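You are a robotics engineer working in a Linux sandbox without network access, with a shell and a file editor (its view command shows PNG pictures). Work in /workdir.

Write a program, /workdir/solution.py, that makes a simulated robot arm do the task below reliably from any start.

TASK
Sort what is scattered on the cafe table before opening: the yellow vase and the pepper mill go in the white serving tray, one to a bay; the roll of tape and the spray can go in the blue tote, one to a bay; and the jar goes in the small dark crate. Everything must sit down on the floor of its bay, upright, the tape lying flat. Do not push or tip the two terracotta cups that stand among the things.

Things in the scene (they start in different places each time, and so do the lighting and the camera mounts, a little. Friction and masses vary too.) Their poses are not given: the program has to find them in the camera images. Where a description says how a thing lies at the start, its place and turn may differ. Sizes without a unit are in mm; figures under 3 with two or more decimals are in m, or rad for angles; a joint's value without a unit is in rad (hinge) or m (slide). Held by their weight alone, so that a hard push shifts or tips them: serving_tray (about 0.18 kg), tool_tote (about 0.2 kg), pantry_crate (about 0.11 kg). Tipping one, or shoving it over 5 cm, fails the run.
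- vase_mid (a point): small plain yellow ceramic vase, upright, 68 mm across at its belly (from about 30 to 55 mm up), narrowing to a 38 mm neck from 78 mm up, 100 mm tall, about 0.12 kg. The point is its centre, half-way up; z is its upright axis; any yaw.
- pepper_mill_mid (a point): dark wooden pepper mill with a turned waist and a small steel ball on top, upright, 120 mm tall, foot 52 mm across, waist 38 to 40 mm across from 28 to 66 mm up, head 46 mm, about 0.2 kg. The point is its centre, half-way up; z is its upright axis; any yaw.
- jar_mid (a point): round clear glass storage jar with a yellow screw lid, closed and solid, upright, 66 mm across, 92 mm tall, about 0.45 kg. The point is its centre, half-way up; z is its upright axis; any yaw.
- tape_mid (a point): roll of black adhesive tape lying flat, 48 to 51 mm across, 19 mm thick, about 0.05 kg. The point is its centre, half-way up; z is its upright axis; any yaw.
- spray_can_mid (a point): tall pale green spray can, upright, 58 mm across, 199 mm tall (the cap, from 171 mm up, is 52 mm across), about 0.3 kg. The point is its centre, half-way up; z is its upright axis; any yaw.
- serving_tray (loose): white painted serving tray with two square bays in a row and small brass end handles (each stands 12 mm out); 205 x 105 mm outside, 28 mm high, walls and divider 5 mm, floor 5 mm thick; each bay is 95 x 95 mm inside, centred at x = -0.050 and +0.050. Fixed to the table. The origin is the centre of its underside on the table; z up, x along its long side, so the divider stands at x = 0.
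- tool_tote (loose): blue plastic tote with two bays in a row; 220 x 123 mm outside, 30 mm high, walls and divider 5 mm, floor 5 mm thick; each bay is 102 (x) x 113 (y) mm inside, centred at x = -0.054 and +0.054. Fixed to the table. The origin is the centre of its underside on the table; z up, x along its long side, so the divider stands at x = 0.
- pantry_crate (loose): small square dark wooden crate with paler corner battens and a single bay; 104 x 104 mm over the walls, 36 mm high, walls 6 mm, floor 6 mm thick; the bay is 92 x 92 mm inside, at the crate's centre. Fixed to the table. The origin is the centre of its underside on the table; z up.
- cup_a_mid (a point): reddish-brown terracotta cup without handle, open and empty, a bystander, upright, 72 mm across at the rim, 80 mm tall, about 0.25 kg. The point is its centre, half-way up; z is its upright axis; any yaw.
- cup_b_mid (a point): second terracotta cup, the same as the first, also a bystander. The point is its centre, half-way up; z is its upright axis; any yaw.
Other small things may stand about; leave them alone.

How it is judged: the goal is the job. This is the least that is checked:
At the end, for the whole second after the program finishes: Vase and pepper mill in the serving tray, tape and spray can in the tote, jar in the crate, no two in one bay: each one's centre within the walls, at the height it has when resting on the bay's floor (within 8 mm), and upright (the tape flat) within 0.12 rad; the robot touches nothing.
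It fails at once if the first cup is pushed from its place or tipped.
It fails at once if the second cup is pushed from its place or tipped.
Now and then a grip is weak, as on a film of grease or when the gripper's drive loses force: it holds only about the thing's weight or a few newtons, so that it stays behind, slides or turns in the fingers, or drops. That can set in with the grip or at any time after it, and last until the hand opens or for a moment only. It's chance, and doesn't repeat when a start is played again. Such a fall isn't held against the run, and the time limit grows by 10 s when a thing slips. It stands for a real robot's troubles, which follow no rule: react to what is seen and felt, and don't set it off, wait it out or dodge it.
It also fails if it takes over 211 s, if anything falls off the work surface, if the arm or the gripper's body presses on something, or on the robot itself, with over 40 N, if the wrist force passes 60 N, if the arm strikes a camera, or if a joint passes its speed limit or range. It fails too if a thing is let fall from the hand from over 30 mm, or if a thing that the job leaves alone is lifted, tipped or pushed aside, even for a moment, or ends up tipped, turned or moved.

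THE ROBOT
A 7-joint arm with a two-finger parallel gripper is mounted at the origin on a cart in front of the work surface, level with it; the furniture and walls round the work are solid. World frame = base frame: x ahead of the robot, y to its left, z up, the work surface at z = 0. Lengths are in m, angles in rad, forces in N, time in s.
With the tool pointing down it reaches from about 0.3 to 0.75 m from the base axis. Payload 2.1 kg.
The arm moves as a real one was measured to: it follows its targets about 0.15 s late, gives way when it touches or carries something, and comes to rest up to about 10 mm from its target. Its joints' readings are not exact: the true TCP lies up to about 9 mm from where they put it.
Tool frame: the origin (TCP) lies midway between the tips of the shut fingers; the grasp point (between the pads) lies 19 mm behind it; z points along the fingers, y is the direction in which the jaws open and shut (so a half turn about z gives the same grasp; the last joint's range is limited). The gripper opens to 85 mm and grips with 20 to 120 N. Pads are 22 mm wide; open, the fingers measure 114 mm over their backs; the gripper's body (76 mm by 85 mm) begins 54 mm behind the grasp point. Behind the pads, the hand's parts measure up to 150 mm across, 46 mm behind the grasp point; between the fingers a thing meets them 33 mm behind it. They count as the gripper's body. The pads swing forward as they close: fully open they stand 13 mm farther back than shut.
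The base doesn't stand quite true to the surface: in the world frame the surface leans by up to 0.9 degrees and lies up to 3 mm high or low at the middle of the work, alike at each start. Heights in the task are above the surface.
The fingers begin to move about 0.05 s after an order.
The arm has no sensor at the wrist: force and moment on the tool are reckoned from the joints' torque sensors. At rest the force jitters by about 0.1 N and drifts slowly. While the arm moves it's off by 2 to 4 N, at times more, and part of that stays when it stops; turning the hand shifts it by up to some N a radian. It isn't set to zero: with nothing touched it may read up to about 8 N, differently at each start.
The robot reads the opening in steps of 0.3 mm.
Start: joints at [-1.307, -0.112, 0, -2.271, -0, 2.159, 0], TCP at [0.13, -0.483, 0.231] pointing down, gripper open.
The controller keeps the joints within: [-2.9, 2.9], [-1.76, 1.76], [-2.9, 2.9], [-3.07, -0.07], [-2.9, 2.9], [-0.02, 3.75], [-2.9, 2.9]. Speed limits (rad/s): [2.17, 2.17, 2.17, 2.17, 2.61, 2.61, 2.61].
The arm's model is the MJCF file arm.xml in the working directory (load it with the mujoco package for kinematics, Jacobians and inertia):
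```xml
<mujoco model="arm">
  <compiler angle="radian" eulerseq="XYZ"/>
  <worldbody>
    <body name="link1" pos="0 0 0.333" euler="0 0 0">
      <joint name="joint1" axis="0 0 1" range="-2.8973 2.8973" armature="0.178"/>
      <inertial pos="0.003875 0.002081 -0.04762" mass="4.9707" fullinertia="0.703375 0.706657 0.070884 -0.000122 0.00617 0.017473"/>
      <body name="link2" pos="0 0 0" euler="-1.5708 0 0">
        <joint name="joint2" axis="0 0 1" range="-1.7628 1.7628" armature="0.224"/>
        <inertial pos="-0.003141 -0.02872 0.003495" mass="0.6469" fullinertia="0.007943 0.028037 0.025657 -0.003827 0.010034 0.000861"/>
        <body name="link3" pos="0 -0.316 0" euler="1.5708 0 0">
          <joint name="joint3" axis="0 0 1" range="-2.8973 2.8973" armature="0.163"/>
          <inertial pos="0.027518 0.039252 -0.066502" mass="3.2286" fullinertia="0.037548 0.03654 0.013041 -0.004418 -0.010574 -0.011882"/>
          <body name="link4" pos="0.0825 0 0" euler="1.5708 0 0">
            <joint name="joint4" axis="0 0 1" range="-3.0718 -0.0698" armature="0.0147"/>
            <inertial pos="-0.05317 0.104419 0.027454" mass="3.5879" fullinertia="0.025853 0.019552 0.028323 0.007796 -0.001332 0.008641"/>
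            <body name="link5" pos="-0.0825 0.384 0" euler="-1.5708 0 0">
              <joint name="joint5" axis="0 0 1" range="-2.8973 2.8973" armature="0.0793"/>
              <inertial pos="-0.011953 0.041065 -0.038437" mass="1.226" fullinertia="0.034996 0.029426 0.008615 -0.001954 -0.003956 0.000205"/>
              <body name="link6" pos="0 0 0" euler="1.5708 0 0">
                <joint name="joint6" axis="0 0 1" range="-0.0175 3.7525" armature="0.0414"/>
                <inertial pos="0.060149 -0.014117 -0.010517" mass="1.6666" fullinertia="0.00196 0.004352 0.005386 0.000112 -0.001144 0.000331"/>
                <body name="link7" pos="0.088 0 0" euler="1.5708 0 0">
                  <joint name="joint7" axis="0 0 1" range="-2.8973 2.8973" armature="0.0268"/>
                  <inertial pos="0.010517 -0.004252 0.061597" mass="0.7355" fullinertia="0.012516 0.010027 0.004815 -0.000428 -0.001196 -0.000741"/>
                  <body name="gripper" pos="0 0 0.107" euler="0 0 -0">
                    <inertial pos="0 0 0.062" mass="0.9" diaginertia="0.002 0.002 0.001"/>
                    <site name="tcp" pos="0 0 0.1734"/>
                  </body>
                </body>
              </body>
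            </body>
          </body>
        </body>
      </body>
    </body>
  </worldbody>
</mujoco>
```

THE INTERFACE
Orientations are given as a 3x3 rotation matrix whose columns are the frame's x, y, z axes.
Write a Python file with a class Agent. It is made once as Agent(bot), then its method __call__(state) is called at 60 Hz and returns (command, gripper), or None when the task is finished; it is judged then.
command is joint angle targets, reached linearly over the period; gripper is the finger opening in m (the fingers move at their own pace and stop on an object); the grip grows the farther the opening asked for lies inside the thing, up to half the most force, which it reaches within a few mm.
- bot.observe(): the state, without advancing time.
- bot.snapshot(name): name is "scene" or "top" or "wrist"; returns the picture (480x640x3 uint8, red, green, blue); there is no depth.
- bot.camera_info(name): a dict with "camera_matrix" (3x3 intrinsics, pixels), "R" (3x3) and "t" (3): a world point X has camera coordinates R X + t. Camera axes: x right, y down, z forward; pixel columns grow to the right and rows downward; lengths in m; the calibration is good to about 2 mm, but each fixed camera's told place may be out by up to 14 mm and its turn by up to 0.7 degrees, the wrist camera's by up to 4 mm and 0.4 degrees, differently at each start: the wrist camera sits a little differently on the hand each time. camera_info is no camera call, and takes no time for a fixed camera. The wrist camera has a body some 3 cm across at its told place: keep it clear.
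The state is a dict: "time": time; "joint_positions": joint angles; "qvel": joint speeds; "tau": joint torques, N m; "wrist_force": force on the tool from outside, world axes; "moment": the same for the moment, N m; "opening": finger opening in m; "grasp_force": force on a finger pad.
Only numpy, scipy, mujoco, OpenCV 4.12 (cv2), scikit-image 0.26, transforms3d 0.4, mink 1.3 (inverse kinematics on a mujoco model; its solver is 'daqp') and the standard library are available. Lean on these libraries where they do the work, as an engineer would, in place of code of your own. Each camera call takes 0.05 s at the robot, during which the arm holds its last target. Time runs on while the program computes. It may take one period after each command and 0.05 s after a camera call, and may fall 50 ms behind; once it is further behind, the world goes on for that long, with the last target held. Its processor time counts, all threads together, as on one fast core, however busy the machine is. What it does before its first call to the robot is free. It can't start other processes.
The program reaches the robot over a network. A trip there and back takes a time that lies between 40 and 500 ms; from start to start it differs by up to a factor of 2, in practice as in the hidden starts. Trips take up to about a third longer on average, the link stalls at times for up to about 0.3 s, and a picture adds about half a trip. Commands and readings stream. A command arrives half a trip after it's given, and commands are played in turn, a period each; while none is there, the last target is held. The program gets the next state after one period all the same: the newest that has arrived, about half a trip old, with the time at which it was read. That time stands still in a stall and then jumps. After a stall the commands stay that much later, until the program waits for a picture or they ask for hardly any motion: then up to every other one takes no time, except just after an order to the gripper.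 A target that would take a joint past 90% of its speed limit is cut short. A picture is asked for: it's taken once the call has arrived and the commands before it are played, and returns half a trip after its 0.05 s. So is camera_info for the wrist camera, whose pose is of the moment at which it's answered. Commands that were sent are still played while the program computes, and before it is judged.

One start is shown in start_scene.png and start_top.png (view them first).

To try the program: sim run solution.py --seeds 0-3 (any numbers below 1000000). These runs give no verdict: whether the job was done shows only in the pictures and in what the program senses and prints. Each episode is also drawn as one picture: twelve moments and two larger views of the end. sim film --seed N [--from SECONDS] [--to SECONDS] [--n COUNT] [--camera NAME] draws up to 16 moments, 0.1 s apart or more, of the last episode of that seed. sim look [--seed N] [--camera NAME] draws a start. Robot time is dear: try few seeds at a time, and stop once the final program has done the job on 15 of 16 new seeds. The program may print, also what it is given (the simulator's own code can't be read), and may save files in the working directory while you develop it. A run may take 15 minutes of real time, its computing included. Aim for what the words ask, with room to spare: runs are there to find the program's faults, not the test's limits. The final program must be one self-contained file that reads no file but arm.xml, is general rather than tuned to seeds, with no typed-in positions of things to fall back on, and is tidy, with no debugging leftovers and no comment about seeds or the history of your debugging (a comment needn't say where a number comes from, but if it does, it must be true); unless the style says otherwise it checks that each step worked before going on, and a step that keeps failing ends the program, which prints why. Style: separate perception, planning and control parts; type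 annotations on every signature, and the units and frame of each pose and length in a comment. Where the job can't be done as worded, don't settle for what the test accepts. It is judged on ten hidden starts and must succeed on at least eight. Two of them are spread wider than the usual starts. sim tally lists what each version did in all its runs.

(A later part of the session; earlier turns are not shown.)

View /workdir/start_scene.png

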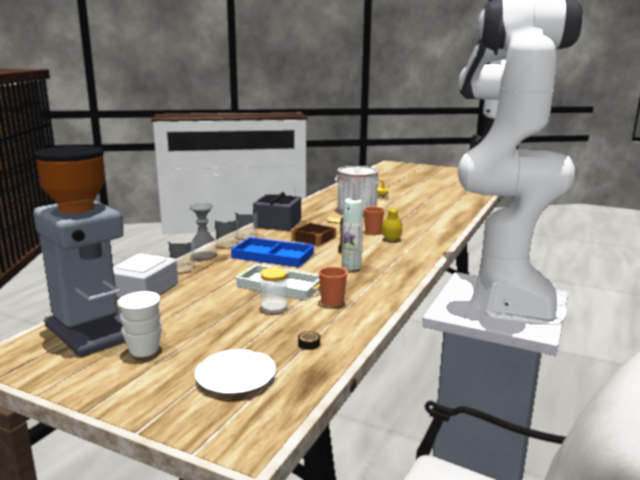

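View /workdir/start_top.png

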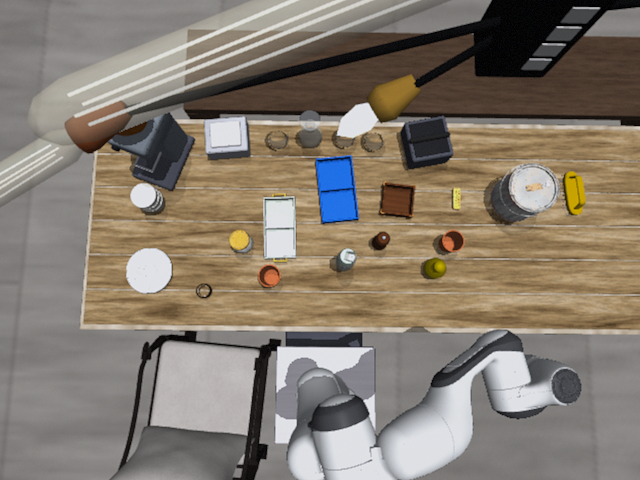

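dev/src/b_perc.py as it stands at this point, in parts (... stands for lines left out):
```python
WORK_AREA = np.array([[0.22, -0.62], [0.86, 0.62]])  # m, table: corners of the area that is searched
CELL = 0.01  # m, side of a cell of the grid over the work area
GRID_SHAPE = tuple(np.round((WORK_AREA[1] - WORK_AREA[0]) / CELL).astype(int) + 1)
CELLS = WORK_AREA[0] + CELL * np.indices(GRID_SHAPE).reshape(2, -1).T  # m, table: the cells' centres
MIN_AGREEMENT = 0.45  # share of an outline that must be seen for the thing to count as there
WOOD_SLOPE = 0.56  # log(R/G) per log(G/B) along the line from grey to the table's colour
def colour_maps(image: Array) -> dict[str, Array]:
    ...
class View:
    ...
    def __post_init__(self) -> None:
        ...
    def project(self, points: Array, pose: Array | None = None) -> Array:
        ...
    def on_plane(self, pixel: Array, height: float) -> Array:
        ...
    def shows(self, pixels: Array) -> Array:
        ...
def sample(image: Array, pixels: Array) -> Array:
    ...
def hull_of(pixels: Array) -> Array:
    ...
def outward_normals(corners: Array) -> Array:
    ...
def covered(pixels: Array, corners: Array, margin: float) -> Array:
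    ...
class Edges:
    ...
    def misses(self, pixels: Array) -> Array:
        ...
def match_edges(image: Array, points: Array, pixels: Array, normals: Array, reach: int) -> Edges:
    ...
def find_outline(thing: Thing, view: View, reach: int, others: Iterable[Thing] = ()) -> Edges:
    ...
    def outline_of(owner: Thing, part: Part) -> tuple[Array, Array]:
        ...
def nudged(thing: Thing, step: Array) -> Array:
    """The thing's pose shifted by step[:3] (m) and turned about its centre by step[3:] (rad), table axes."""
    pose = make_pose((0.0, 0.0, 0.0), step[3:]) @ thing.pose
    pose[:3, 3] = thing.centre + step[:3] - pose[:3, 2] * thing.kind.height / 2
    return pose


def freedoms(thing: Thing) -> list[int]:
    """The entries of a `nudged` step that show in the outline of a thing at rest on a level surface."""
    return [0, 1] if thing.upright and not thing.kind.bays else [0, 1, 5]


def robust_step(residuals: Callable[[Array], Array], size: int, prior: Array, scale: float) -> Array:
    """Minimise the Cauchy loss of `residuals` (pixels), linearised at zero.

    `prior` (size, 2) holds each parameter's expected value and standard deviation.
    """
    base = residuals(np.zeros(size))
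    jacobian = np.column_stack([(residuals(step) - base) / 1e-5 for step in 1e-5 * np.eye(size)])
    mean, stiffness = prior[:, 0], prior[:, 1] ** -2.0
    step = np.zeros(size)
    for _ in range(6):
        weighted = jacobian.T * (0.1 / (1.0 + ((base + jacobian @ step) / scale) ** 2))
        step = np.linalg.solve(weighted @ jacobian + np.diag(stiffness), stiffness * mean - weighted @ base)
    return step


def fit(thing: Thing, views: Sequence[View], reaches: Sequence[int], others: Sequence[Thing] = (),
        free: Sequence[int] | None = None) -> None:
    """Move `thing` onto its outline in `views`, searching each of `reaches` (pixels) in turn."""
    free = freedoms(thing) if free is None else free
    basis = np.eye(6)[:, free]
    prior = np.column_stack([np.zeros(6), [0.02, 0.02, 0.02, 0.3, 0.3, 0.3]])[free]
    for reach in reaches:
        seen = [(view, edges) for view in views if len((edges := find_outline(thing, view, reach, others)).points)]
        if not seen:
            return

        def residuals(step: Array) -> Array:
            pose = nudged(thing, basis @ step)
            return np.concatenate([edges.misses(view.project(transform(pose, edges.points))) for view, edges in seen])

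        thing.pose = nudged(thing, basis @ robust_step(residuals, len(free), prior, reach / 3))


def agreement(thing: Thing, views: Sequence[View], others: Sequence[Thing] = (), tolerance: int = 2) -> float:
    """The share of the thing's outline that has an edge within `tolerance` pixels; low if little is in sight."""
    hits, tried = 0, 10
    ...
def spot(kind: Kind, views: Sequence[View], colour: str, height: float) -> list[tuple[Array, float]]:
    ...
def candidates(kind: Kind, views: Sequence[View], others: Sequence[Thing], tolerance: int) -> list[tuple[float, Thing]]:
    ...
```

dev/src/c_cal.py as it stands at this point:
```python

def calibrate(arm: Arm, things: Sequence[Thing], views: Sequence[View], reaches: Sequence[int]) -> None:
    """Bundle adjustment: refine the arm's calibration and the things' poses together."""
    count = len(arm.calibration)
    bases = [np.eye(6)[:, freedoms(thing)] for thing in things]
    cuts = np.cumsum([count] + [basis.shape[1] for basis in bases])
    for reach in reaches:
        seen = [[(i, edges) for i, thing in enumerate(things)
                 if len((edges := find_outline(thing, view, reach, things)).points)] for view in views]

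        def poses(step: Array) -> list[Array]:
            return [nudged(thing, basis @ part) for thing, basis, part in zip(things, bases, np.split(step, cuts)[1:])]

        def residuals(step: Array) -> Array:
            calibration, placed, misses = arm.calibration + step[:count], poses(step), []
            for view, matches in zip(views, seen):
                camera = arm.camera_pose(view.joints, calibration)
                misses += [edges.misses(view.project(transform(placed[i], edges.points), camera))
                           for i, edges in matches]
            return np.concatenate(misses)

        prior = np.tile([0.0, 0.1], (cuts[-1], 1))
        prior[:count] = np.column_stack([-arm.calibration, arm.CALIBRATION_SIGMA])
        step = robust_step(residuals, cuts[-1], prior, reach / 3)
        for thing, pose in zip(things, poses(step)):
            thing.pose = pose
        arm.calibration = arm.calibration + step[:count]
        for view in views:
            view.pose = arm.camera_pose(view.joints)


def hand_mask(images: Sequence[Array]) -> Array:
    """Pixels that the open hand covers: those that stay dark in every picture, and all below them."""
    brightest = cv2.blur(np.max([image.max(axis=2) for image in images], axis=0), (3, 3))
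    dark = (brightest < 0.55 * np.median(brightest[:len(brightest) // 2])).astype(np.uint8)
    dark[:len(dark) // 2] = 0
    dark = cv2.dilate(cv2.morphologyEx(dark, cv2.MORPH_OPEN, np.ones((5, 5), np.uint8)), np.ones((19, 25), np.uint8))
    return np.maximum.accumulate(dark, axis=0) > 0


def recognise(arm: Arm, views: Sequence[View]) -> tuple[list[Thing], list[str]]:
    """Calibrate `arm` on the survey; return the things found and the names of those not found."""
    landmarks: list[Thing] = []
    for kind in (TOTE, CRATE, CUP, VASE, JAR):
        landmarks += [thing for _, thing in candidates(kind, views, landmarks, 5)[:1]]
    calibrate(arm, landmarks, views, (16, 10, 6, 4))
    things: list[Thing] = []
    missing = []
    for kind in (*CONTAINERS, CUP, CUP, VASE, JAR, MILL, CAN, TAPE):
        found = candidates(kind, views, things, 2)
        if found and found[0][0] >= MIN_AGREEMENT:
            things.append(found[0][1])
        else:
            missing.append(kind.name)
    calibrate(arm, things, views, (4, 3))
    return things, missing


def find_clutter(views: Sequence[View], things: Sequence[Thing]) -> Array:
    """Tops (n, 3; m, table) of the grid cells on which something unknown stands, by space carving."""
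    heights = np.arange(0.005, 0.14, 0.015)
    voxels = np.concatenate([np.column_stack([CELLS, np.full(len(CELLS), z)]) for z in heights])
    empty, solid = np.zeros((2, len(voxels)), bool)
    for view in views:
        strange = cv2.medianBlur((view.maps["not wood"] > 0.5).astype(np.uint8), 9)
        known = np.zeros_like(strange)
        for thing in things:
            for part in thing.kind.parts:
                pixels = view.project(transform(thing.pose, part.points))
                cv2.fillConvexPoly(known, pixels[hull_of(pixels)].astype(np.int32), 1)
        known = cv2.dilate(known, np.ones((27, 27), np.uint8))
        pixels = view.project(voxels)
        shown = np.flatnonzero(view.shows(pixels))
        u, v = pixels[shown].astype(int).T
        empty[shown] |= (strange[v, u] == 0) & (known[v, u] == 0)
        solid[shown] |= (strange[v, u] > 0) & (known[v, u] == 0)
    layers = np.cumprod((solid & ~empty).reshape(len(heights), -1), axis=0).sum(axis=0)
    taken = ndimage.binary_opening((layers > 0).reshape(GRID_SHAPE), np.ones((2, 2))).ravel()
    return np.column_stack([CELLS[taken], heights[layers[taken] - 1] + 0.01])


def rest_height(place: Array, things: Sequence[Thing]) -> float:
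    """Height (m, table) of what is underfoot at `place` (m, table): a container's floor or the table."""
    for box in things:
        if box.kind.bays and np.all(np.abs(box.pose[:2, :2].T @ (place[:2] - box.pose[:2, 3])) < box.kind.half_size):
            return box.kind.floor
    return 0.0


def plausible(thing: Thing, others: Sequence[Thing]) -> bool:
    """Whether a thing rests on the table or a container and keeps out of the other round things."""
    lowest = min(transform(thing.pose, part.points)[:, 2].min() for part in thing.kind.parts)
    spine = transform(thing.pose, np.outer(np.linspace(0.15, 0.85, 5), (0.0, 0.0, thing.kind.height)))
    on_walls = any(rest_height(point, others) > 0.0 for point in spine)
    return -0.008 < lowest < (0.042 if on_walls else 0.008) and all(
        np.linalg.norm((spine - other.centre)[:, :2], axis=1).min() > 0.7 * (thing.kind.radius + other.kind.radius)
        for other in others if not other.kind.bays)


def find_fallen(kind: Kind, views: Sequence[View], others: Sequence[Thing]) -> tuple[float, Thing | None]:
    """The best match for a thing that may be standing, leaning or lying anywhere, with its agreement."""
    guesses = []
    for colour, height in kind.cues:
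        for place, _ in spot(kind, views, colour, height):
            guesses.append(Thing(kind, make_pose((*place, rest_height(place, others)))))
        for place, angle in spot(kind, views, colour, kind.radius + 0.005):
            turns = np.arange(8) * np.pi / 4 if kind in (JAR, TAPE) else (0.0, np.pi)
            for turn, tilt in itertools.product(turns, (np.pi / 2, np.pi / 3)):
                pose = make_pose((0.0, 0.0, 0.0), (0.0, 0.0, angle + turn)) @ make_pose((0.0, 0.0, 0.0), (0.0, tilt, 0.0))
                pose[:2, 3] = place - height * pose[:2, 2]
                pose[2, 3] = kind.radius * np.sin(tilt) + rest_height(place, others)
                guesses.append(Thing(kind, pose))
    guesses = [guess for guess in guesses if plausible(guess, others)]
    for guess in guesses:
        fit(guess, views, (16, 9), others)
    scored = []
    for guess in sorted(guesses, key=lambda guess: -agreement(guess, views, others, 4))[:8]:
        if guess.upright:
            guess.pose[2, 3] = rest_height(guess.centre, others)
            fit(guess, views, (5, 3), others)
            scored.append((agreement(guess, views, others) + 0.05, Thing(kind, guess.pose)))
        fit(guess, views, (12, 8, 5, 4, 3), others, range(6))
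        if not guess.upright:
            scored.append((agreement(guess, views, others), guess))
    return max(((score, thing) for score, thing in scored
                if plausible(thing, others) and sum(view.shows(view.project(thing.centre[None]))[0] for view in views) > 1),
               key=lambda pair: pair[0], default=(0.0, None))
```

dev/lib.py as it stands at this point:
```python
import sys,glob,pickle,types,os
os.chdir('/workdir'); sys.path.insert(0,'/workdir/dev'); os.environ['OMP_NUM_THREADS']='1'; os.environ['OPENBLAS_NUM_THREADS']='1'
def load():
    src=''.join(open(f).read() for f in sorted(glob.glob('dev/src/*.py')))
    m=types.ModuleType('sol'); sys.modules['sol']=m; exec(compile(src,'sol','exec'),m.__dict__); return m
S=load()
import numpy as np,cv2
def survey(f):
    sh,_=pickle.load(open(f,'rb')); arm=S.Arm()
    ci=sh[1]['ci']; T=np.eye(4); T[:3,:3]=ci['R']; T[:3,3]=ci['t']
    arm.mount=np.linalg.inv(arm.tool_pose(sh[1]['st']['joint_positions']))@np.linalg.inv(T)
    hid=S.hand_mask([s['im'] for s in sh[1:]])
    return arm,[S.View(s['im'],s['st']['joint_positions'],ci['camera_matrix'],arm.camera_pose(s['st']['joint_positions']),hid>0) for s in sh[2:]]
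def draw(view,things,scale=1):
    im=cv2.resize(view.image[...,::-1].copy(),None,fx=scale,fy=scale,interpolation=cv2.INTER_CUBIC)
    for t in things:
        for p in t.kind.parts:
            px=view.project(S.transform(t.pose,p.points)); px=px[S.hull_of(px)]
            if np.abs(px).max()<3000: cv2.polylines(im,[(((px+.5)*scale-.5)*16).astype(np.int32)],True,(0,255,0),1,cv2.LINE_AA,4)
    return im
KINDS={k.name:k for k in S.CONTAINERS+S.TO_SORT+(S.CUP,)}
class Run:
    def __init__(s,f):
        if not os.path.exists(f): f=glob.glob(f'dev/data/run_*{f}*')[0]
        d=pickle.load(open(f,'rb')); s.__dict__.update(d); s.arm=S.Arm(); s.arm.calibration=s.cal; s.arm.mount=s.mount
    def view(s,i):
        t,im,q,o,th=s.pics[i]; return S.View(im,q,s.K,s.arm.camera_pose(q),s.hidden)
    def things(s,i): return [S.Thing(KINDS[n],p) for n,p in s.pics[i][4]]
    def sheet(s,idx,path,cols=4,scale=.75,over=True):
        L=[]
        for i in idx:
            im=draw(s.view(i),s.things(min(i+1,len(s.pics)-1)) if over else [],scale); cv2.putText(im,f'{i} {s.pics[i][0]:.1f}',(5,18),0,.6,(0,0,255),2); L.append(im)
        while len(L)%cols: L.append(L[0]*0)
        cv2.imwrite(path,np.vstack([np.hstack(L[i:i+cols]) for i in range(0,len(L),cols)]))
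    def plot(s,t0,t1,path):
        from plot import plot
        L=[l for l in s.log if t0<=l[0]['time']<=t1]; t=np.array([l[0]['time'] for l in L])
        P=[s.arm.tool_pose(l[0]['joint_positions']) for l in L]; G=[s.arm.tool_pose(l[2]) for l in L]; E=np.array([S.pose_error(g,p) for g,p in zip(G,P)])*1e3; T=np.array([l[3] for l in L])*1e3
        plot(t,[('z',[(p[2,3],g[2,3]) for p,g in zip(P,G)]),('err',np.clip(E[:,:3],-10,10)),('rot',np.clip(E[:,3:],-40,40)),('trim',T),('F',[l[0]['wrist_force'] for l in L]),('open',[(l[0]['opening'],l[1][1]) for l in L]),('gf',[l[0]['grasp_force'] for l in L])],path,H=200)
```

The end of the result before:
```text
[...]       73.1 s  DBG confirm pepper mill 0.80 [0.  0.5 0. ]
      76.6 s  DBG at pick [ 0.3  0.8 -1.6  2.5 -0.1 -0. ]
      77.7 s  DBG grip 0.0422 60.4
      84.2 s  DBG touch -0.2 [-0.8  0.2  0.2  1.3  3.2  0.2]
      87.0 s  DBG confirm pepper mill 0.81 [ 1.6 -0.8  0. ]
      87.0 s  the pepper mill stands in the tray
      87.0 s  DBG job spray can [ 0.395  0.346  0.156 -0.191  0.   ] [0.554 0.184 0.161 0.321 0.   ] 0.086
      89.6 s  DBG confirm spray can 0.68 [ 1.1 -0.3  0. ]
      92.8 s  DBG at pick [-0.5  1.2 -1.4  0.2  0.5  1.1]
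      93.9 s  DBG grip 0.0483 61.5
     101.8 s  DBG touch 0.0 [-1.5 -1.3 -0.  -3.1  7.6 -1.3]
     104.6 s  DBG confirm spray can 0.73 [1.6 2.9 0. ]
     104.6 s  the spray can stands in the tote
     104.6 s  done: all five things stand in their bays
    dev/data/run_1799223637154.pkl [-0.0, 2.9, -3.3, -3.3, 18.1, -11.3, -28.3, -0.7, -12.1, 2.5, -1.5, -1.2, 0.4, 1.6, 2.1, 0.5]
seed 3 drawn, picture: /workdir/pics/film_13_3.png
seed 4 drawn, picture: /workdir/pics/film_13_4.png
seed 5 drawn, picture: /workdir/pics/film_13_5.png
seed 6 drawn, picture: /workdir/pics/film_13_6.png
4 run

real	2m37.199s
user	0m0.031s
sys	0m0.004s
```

```bash
cd /workdir; python - <<'EOF'
import sys; sys.path.insert(0,'dev')
from lib import *
r=Run('3674249'); r.plot(40,74,'dev/m2.png'); r.sheet(range(12,20),'dev/m.png',over=False)
for l in r.log:
    if 45.2<l[0]['time']<47.3: print(round(l[0]['time'],2),round(l[0]['opening']*1e3,1),round(l[0]['grasp_force'],1),l[0]['wrist_force'].round(1),end=' | ')
EOF
```

View /workdir/dev/m2.png

View /workdir/dev/m.png

```text
45.22 63.3 65.1 [-0.7  0.   4.2] | 45.23 63.3 65.1 [-1.   0.2  4.4] | 45.25 63.3 65.1 [-0.8  0.2  4.2] | 45.26 63.3 65.1 [-0.8  0.   4.2] | 45.27 63.3 65.1 [-0.6  0.3  4.1] | 45.3 63.3 65.1 [-0.7  0.2  4.1] | 45.32 63.3 65.1 [-0.7  0.   4.3] | 45.33 63.3 65.1 [-0.7  0.4  4.2] | 45.35 63.3 65.1 [-0.8  0.2  4.3] | 45.37 63.3 65.1 [-0.8  0.2  4.2] | 45.38 63.3 65.1 [-0.9  0.1  4.3] | 45.4 63.3 65.1 [-0.9  0.2  4.4] | 45.42 63.3 65.1 [-0.7  0.2  4.2] | 45.43 63.3 65.1 [-1.   0.2  4.2] | 45.45 63.3 65.1 [-0.9  0.5  4.3] | 45.47 63.3 65.1 [-1.   0.1  4.3] | 45.48 63.3 65.1 [-0.8  0.3  4.3] | 45.5 63.3 65.1 [-1.1  0.3  4.5] | 45.52 63.3 65.1 [-1.1  0.5  4.2] | 45.52 63.3 64.9 [-2.1  0.4  2.8] | 45.53 63.3 64.9 [-2.  -0.1 -0.1] | 45.55 63.3 65.8 [-0.2 -0.7 -3.3] | 45.58 63.3 66.0 [ 0.1 -0.8 -4.3] | 45.59 63.3 66.0 [-0.4 -0.4 -4.4] | 45.62 63.3 66.0 [-0.5 -0.4 -4.6] | 45.63 63.3 66.0 [-0.4 -0.4 -5. ] | 45.64 63.3 66.1 [-0.5 -0.4 -5.5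] | 45.66 63.3 66.1 [-0.5  0.2 -5.7] | 45.67 63.3 66.1 [-0.3  0.1 -6.6] | 45.7 63.3 66.1 [ 0.7  0.2 -5.8] | 45.72 63.3 66.1 [-0.3  0.3 -5.7] | 45.73 63.3 66.1 [-0.1  0.3 -6.2] | 45.74 63.3 66.1 [ 0.5  1.1 -5.8] | 45.76 63.3 66.1 [ 1.9 -0.  -5.6] | 45.77 63.3 66.1 [ 0.9 -0.6 -5.7] | 45.79 63.3 66.1 [ 1.4  0.3 -5.3] | 45.82 63.3 66.1 [ 1.   0.3 -4.5] | 45.83 63.3 66.1 [ 1.2  0.8 -4.8] | 45.85 63.3 66.1 [ 1.4  0.  -3.9] | 45.87 63.3 66.1 [ 1.6 -0.5 -4. ] | 45.88 63.3 66.1 [ 0.9  0.5 -2.8] | 45.88 63.3 66.1 [ 0.9  0.5 -2.8] | 45.9 63.3 66.1 [ 1.1  0.2 -3.5] | 45.92 63.3 66.1 [ 0.6 -0.4 -4.7] | 45.95 63.3 66.1 [ 0.5 -0.2 -3.6] | 45.97 63.3 66.1 [ 1.1 -0.7 -4.4] | 45.98 63.3 66.1 [ 0.4 -0.6 -4.1] | 45.99 63.3 66.1 [ 0.6  0.  -3.6] | 46.02 63.3 66.1 [ 0.3  0.5 -4. ] | 46.03 63.3 66.1 [ 0.2 -0.4 -3.8] | 46.05 63.3 66.1 [ 1.4  0.4 -3.1] | 46.07 63.3 66.2 [ 0.3 -0.3 -3.4] | 46.08 63.3 66.2 [ 0.3  0.1 -3.5] | 46.09 63.3 66.2 [-0.1  0.9 -3.3] | 46.11 63.3 66.2 [ 0.3 -0.8 -3.4] | 46.12 63.3 66.2 [ 0.5 -1.  -2.9] | 46.14 63.0 69.4 [ 1.4 -1.  -3. ] | 46.16 63.0 66.4 [ 0.2  0.6 -3.7] | 46.17 63.0 65.1 [ 0.3  0.8 -3.4] | 46.19 63.0 65.0 [ 0.9 -0.1 -2.9] | 46.2 63.0 65.1 [ 1.3  0.3 -3. ] | 46.22 63.8 36.5 [ 1.4  0.3 -1.9] | 46.23 63.8 32.2 [ 1.1 -0.  -1.6] | 46.26 63.8 24.0 [ 1.   0.3 -1.7] | 46.27 63.5 4.1 [ 0.2  0.2 -0.5] | 46.3 63.5 6.9 [ 0.8  0.5 -1.4] | 46.32 63.3 8.1 [ 0.1  0.2 -1.5] | 46.33 62.5 0.0 [ 0.4  0.5 -0.4] | 46.33 61.1 0.0 [ 0.8  0.8 -0.9] | 46.35 58.7 0.0 [ 0.7  0.8 -0.9] | 46.38 53.9 0.0 [ 1.9  0.4 -0.3] | 46.4 51.3 0.0 [ 1.9 -0.  -0.1] | 46.42 48.9 0.0 [ 1.9 -0.8  0.6] | 46.43 47.0 0.0 [ 1.5 -1.2  0.4] | 46.45 46.2 0.0 [ 1.8 -0.6  0.1] | 46.47 46.2 0.0 [ 1.8 -0.2 -0.1] | 46.48 45.9 0.0 [ 1.3  0.2 -0.4] | 46.5 45.9 0.0 [ 1.2 -0.3 -0.2] | 46.52 45.9 0.0 [ 0.5 -0.3 -0.5] | 46.52 45.9 0.0 [ 0.6 -0.1  0.2] | 46.54 45.9 0.0 [ 0.7 -0.1 -0.8] | 46.56 45.9 0.0 [ 0.5  0.  -0.2] | 46.57 45.9 0.0 [ 0.3 -0.2 -0. ] | 46.58 45.9 0.0 [ 0.5 -0.3  0. ] | 46.6 45.9 0.0 [ 1.1 -0.  -0.2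] | 46.63 45.9 0.0 [ 0.8 -0.5  0.3] | 46.95 45.9 0.0 [ 1.2 -0.6 -0.2] | 46.98 45.9 0.0 [ 1.2 -0.5 -0.2] | 46.99 45.9 0.0 [ 1.2 -0.5  0.3] | 47.01 45.9 0.0 [ 1.1 -0.3  0. ] | 47.02 45.9 0.0 [ 1.2 -0.6  0.1] | 47.04 45.9 0.0 [ 1.4 -0.6  0.1] | 47.06 45.9 0.0 [ 1.1 -0.4  0.1] | 47.08 45.9 0.0 [ 1.2 -0.4  0.1] | 47.08 45.9 0.0 [ 1.4 -0.5  0.3] | 47.09 45.9 0.0 [ 1.2 -0.3  0.1] | 47.11 45.9 0.0 [ 1.2 -0.3 -0.2] | 47.14 45.9 0.0 [ 1.3 -0.4  0.3] | 47.16 45.9 0.0 [ 1.2 -0.4 -0. ] | 47.16 45.9 0.0 [ 1.2 -0.4 -0. ] | 47.17 45.9 0.0 [ 1.3 -0.3  0.1] | 47.18 45.9 0.0 [ 1.3 -0.6  0.1] | 47.23 45.9 0.0 [ 1.3 -0.5  0. ] | 47.24 45.9 0.0 [ 1.1 -0.2 -0.1] | 47.26 45.9 0.0 [ 1.2 -0.5  0.1] | 47.27 45.9 0.0 [ 1.3 -0.4 -0.1] | 47.29 45.9 0.0 [ 1.3 -0.5  0. ] |
```

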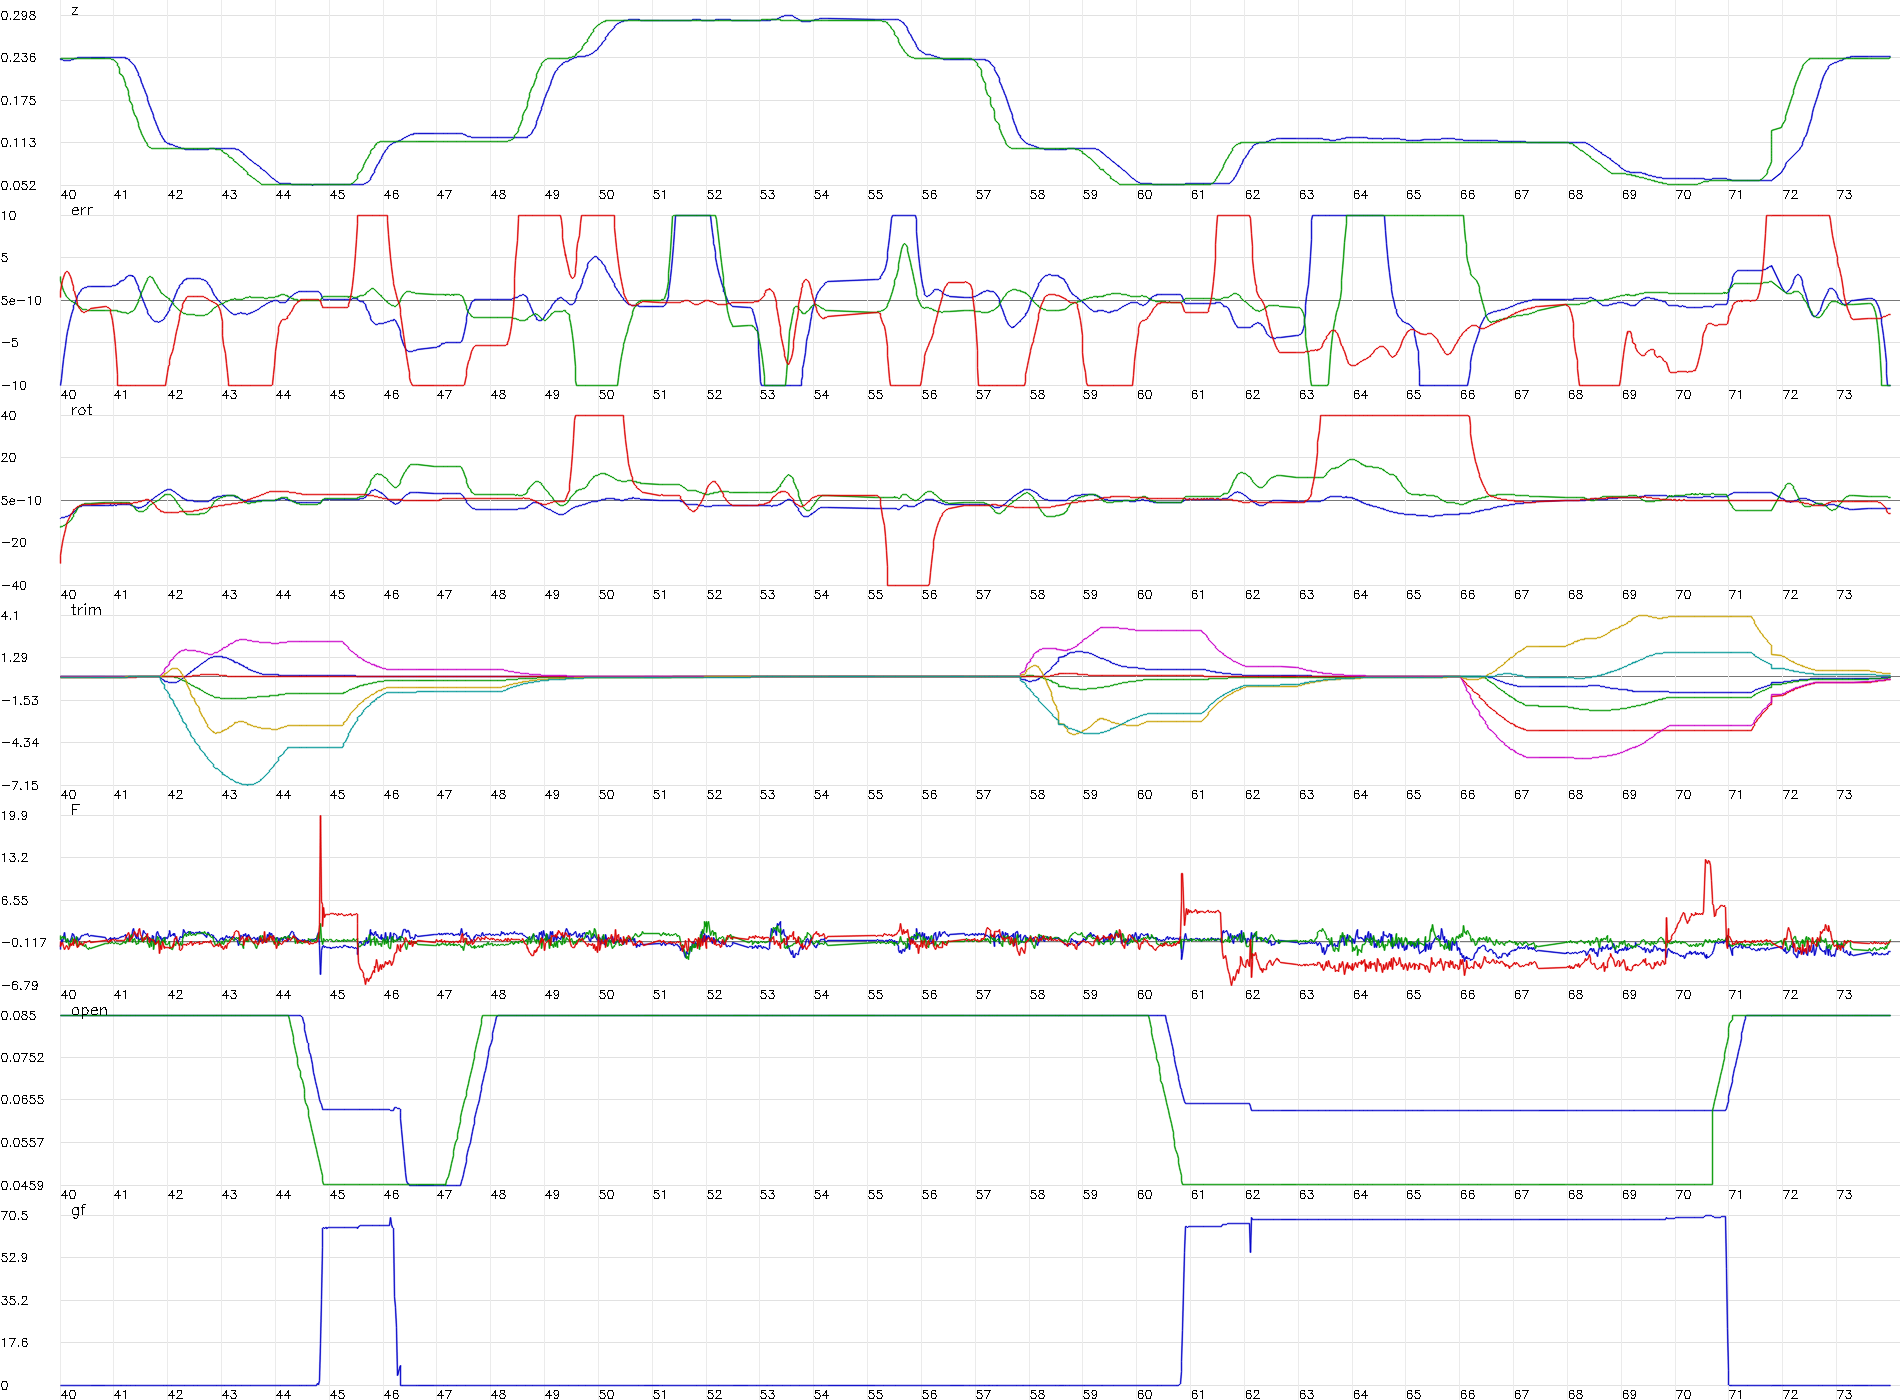

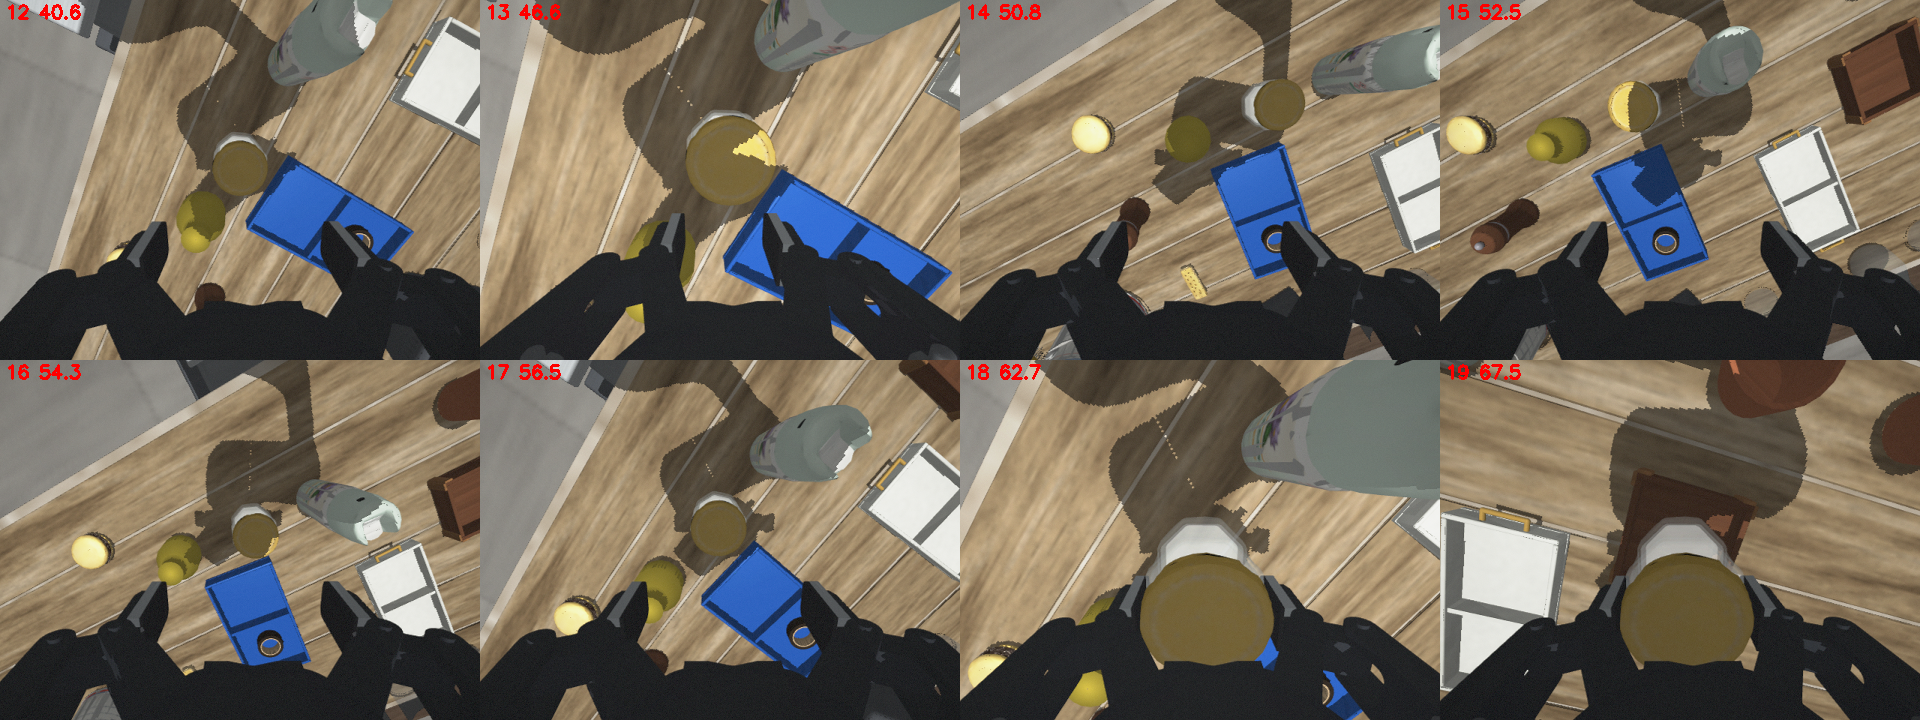

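```bash
cd /workdir; python - <<'EOF'
def sub(p,*pairs):
    s=open(p).read()
    for a,b in pairs:
        assert a in s,(p,a); s=s.replace(a,b)
    open(p,'w').write(s)
sub('dev/src/b_perc.py',
('''def freedoms(thing: Thing) -> list[int]:
    """The entries of a `nudged` step that show in the outline of a thing at rest on a level surface."""
    return [0, 1] if thing.upright and not thing.kind.bays else [0, 1, 5]
''','''def freedoms(thing: Thing) -> Array:
    """The `nudged` steps (one per column) that show in the outline of a thing at rest on a level surface."""
    return np.eye(6)[:, [0, 1] if thing.upright and not thing.kind.bays else [0, 1, 5]]
'''),
('''        free: Sequence[int] | None = None) -> None:
    """Move `thing` onto its outline in `views`, searching each of `reaches` (pixels) in turn."""
    free = freedoms(thing) if free is None else free
    basis = np.eye(6)[:, free]
    prior = np.column_stack([np.zeros(6), [0.02, 0.02, 0.02, 0.3, 0.3, 0.3]])[free]
''','''        basis: Array | None = None) -> None:
    """Move `thing` onto its outline in `views`, searching each of `reaches` (pixels) in turn.

    The columns of `basis` are the `nudged` steps that it is free to take.
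    """
    basis = freedoms(thing) if basis is None else basis
    prior = np.array([(0.0, 0.3 if step[3:].any() else 0.02) for step in basis.T])
'''),
("robust_step(residuals, len(free), prior, reach / 3)","robust_step(residuals, prior, reach / 3)"),
("size: int, prior: Array","prior: Array"),
("`prior` (size, 2) holds","`prior` (n, 2) holds"),
("    base = residuals(np.zeros(size))\n","    size = len(prior)\n    base = residuals(np.zeros(size))\n"))
sub('dev/src/c_cal.py',
("[np.eye(6)[:, freedoms(thing)] for","[freedoms(thing) for"),("robust_step(residuals, cuts[-1], prior","robust_step(residuals, prior"),("others, range(6))","others, np.eye(6))"))
open('dev/src/c_cal.py','a').write('''
def find_held(expected: Thing, tool: Array, view: View) -> tuple[float, Thing]:
    """Fit a thing in the hand at tool pose `tool`, where it may have slid down or turned between the pads."""
    basis = np.zeros((6, 3))
    basis[:3, 0], basis[:3, 1], basis[3:, 2] = tool[:3, 0], tool[:3, 2], tool[:3, 1]
    grasp_point = transform(tool, np.array([0.0, 0.0, -0.019]))
    scored = []
    for slide, turn in ((0.0, 0.0), (0.012, 0.0), (0.025, 0.0), (0.005, 0.25), (0.005, -0.25)):
        swing = make_pose(grasp_point - (0.0, 0.0, slide), turn * tool[:3, 1]) @ make_pose(-grasp_point)
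        guess = Thing(expected.kind, swing @ expected.pose)
        fit(guess, [view], (14, 9, 6, 4), basis=basis)
        scored.append((agreement(guess, [view], tolerance=3) - (0.06 if scored else 0.0), guess))
    return max(scored, key=lambda pair: pair[0])

''')
EOF
cat > dev/t10.py <<'EOF'
from lib import *
import time
np.set_printoptions(linewidth=220,suppress=True,precision=1)
out={};ims=[]
for f in sorted(glob.glob('dev/data/run_*')):
    r=Run(f)
    for i,(t,im,q,o,th) in enumerate(r.pics):
        if o>0.08: continue
        n=[m for tt,m in r.msgs if tt<t and m.startswith('DBG job')][-1][8:].split(' [')[0]; k=KINDS[n]
        tool=r.arm.tool_pose(q); e=S.Thing(k,tool@S.make_pose((0,0,k.grip_height),(np.pi,0,0))); v=r.view(i)
        t0=time.process_time(); s,g=S.find_held(e,tool,v); rel=np.linalg.inv(tool)@g.pose
        top=S.transform(rel,np.array([0,0,k.grip_height]))
        out.setdefault(n,[]).append(f'{f[-11:-4]} {i} {s:.2f} grip xz {top[[0,2]]*1e3} base x {rel[0,3]*1e3:.1f} tilt {rel[0,2]:.3f} {time.process_time()-t0:.2f}')
        if i%2: ims.append((n,draw(v,[g])[150:430,190:460]))
for n in out: print(n); print('\n'.join(out[n]))
ims=[x for _,x in sorted(ims,key=lambda p:p[0])][:35]
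while len(ims)%7: ims.append(ims[0]*0)
cv2.imwrite('dev/m.png',np.vstack([np.hstack(ims[i:i+7]) for i in range(0,len(ims),7)]))
EOF
python dev/t10.py
```

View /workdir/dev/m.png

```text
tape
3145526 9 0.56 grip xz [-0.5 -0.4] base x 0.1 tilt -0.294 0.01
3145526 10 0.60 grip xz [-0.4  0. ] base x 0.1 tilt -0.274 0.01
3163591 9 0.41 grip xz [ 2.6 -0.1] base x 3.2 tilt -0.303 0.01
3163591 10 0.43 grip xz [3.9 2. ] base x 4.3 tilt -0.204 0.01
3637154 9 0.61 grip xz [0.8 4.8] base x 0.6 tilt 0.141 0.01
3637154 10 0.56 grip xz [2.2 4.4] base x 2.8 tilt -0.293 0.01
3643810 9 0.48 grip xz [2.6 5.1] base x 3.1 tilt -0.261 0.01
3643810 10 0.33 grip xz [2.1 6.9] base x 2.6 tilt -0.251 0.01
3644347 9 0.64 grip xz [2.5 5.9] base x 3.0 tilt -0.272 0.01
3644347 10 0.47 grip xz [1.5 3.8] base x 2.1 tilt -0.266 0.01
3674249 9 0.53 grip xz [2.8 4.7] base x 3.4 tilt -0.288 0.01
3674249 10 0.49 grip xz [2.8 4.4] base x 3.4 tilt -0.299 0.01
jar
3145526 13 0.80 grip xz [-0.8  2.8] base x -3.1 tilt 0.044 0.02
3145526 14 0.77 grip xz [-0.5  2.9] base x -2.4 tilt 0.036 0.02
3163591 13 0.68 grip xz [0.  1.2] base x -1.9 tilt 0.037 0.02
3163591 14 0.70 grip xz [0.1 1.7] base x -1.8 tilt 0.038 0.02
3637154 13 0.74 grip xz [0.  1.6] base x -2.2 tilt 0.043 0.02
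3637154 14 0.75 grip xz [0.7 2.2] base x -0.7 tilt 0.027 0.02
3643810 13 0.82 grip xz [ 0.3 -4.8] base x -1.1 tilt 0.027 0.02
3643810 14 0.81 grip xz [ 0.4 -4.5] base x -0.8 tilt 0.024 0.02
3644347 13 0.81 grip xz [ 0.2 -1.7] base x -1.2 tilt 0.028 0.02
3644347 14 0.78 grip xz [ 0.3 -2.3] base x -0.9 tilt 0.022 0.02
3674249 13 0.08 grip xz [0.4 6.8] base x -7.7 tilt 0.156 0.02
3674249 18 0.73 grip xz [2.  4.6] base x -0.1 tilt 0.040 0.02
3674249 19 0.70 grip xz [2.  4.1] base x 0.1 tilt 0.036 0.02
vase
3145526 17 0.72 grip xz [2.2 7.2] base x -4.3 tilt 0.081 0.02
3145526 18 0.73 grip xz [2.8 8.2] base x -3.6 tilt 0.080 0.02
3163591 17 0.72 grip xz [6.7 5.2] base x -0.8 tilt 0.093 0.02
3163591 18 0.75 grip xz [7.3 6.2] base x 0.3 tilt 0.087 0.02
3637154 17 0.73 grip xz [5.3 5.3] base x -2.8 tilt 0.102 0.02
3637154 18 0.74 grip xz [5.6 5.9] base x -2.0 tilt 0.096 0.02
3643810 17 0.75 grip xz [4.9 6.1] base x -2.2 tilt 0.089 0.02
3643810 18 0.75 grip xz [5.2 6.6] base x -0.8 tilt 0.076 0.02
3644347 17 0.75 grip xz [5.5 7.5] base x -1.9 tilt 0.093 0.02
3644347 18 0.75 grip xz [6.1 8.3] base x -1.2 tilt 0.091 0.02
3674249 22 0.75 grip xz [4.9 6. ] base x -2.5 tilt 0.093 0.02
3674249 23 0.75 grip xz [5.9 6.8] base x -2.1 tilt 0.100 0.02
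pepper mill
3145526 21 0.86 grip xz [2.5 3.5] base x -0.0 tilt 0.032 0.02
3145526 22 0.81 grip xz [3.5 4.8] base x 0.4 tilt 0.039 0.02
3163591 21 0.84 grip xz [3.9 3.9] base x 1.5 tilt 0.031 0.02
3163591 22 0.88 grip xz [5.1 5.9] base x 2.5 tilt 0.034 0.02
3637154 21 0.87 grip xz [4.5 2.1] base x 2.0 tilt 0.031 0.02
3637154 22 0.87 grip xz [4.6 2.8] base x 2.4 tilt 0.029 0.02
3643810 21 0.89 grip xz [5.  3.6] base x 2.7 tilt 0.030 0.02
3643810 22 0.83 grip xz [5.6 4.3] base x 3.0 tilt 0.033 0.02
3644347 21 0.81 grip xz [3.6 3.5] base x 0.9 tilt 0.036 0.02
3644347 22 0.88 grip xz [3.9 4.1] base x 1.0 tilt 0.037 0.02
3674249 26 0.79 grip xz [3.9 0.3] base x 1.3 tilt 0.033 0.02
3674249 27 0.79 grip xz [3.8 0.5] base x 1.5 tilt 0.030 0.02
spray can
3145526 25 0.68 grip xz [-6.4 -5.2] base x -7.5 tilt 0.007 0.01
3145526 26 0.74 grip xz [-7.  -5.7] base x -6.9 tilt -0.001 0.01
3163591 34 0.60 grip xz [-1.2 -7.8] base x -3.6 tilt 0.015 0.01
3163591 35 0.62 grip xz [-0.9 -7.6] base x -3.0 tilt 0.014 0.01
3637154 25 0.71 grip xz [ 1.6 -7.2] base x -1.1 tilt 0.017 0.01
3637154 26 0.75 grip xz [ 1.5 -7.3] base x -0.6 tilt 0.014 0.01
3643810 25 0.77 grip xz [-1.2 -6.2] base x -3.2 tilt 0.012 0.01
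3643810 26 0.75 grip xz [-1.3 -6.4] base x -2.7 tilt 0.009 0.01
3644347 25 0.60 grip xz [-0.6 -7.5] base x -2.4 tilt 0.012 0.01
3644347 26 0.72 grip xz [ 0.4 -8. ] base x -1.9 tilt 0.015 0.01
3674249 30 0.72 grip xz [ 2.7 -8.2] base x 0.9 tilt 0.011 0.01
3674249 31 0.72 grip xz [ 3.2 -9.4] base x 1.0 tilt 0.014 0.01
```

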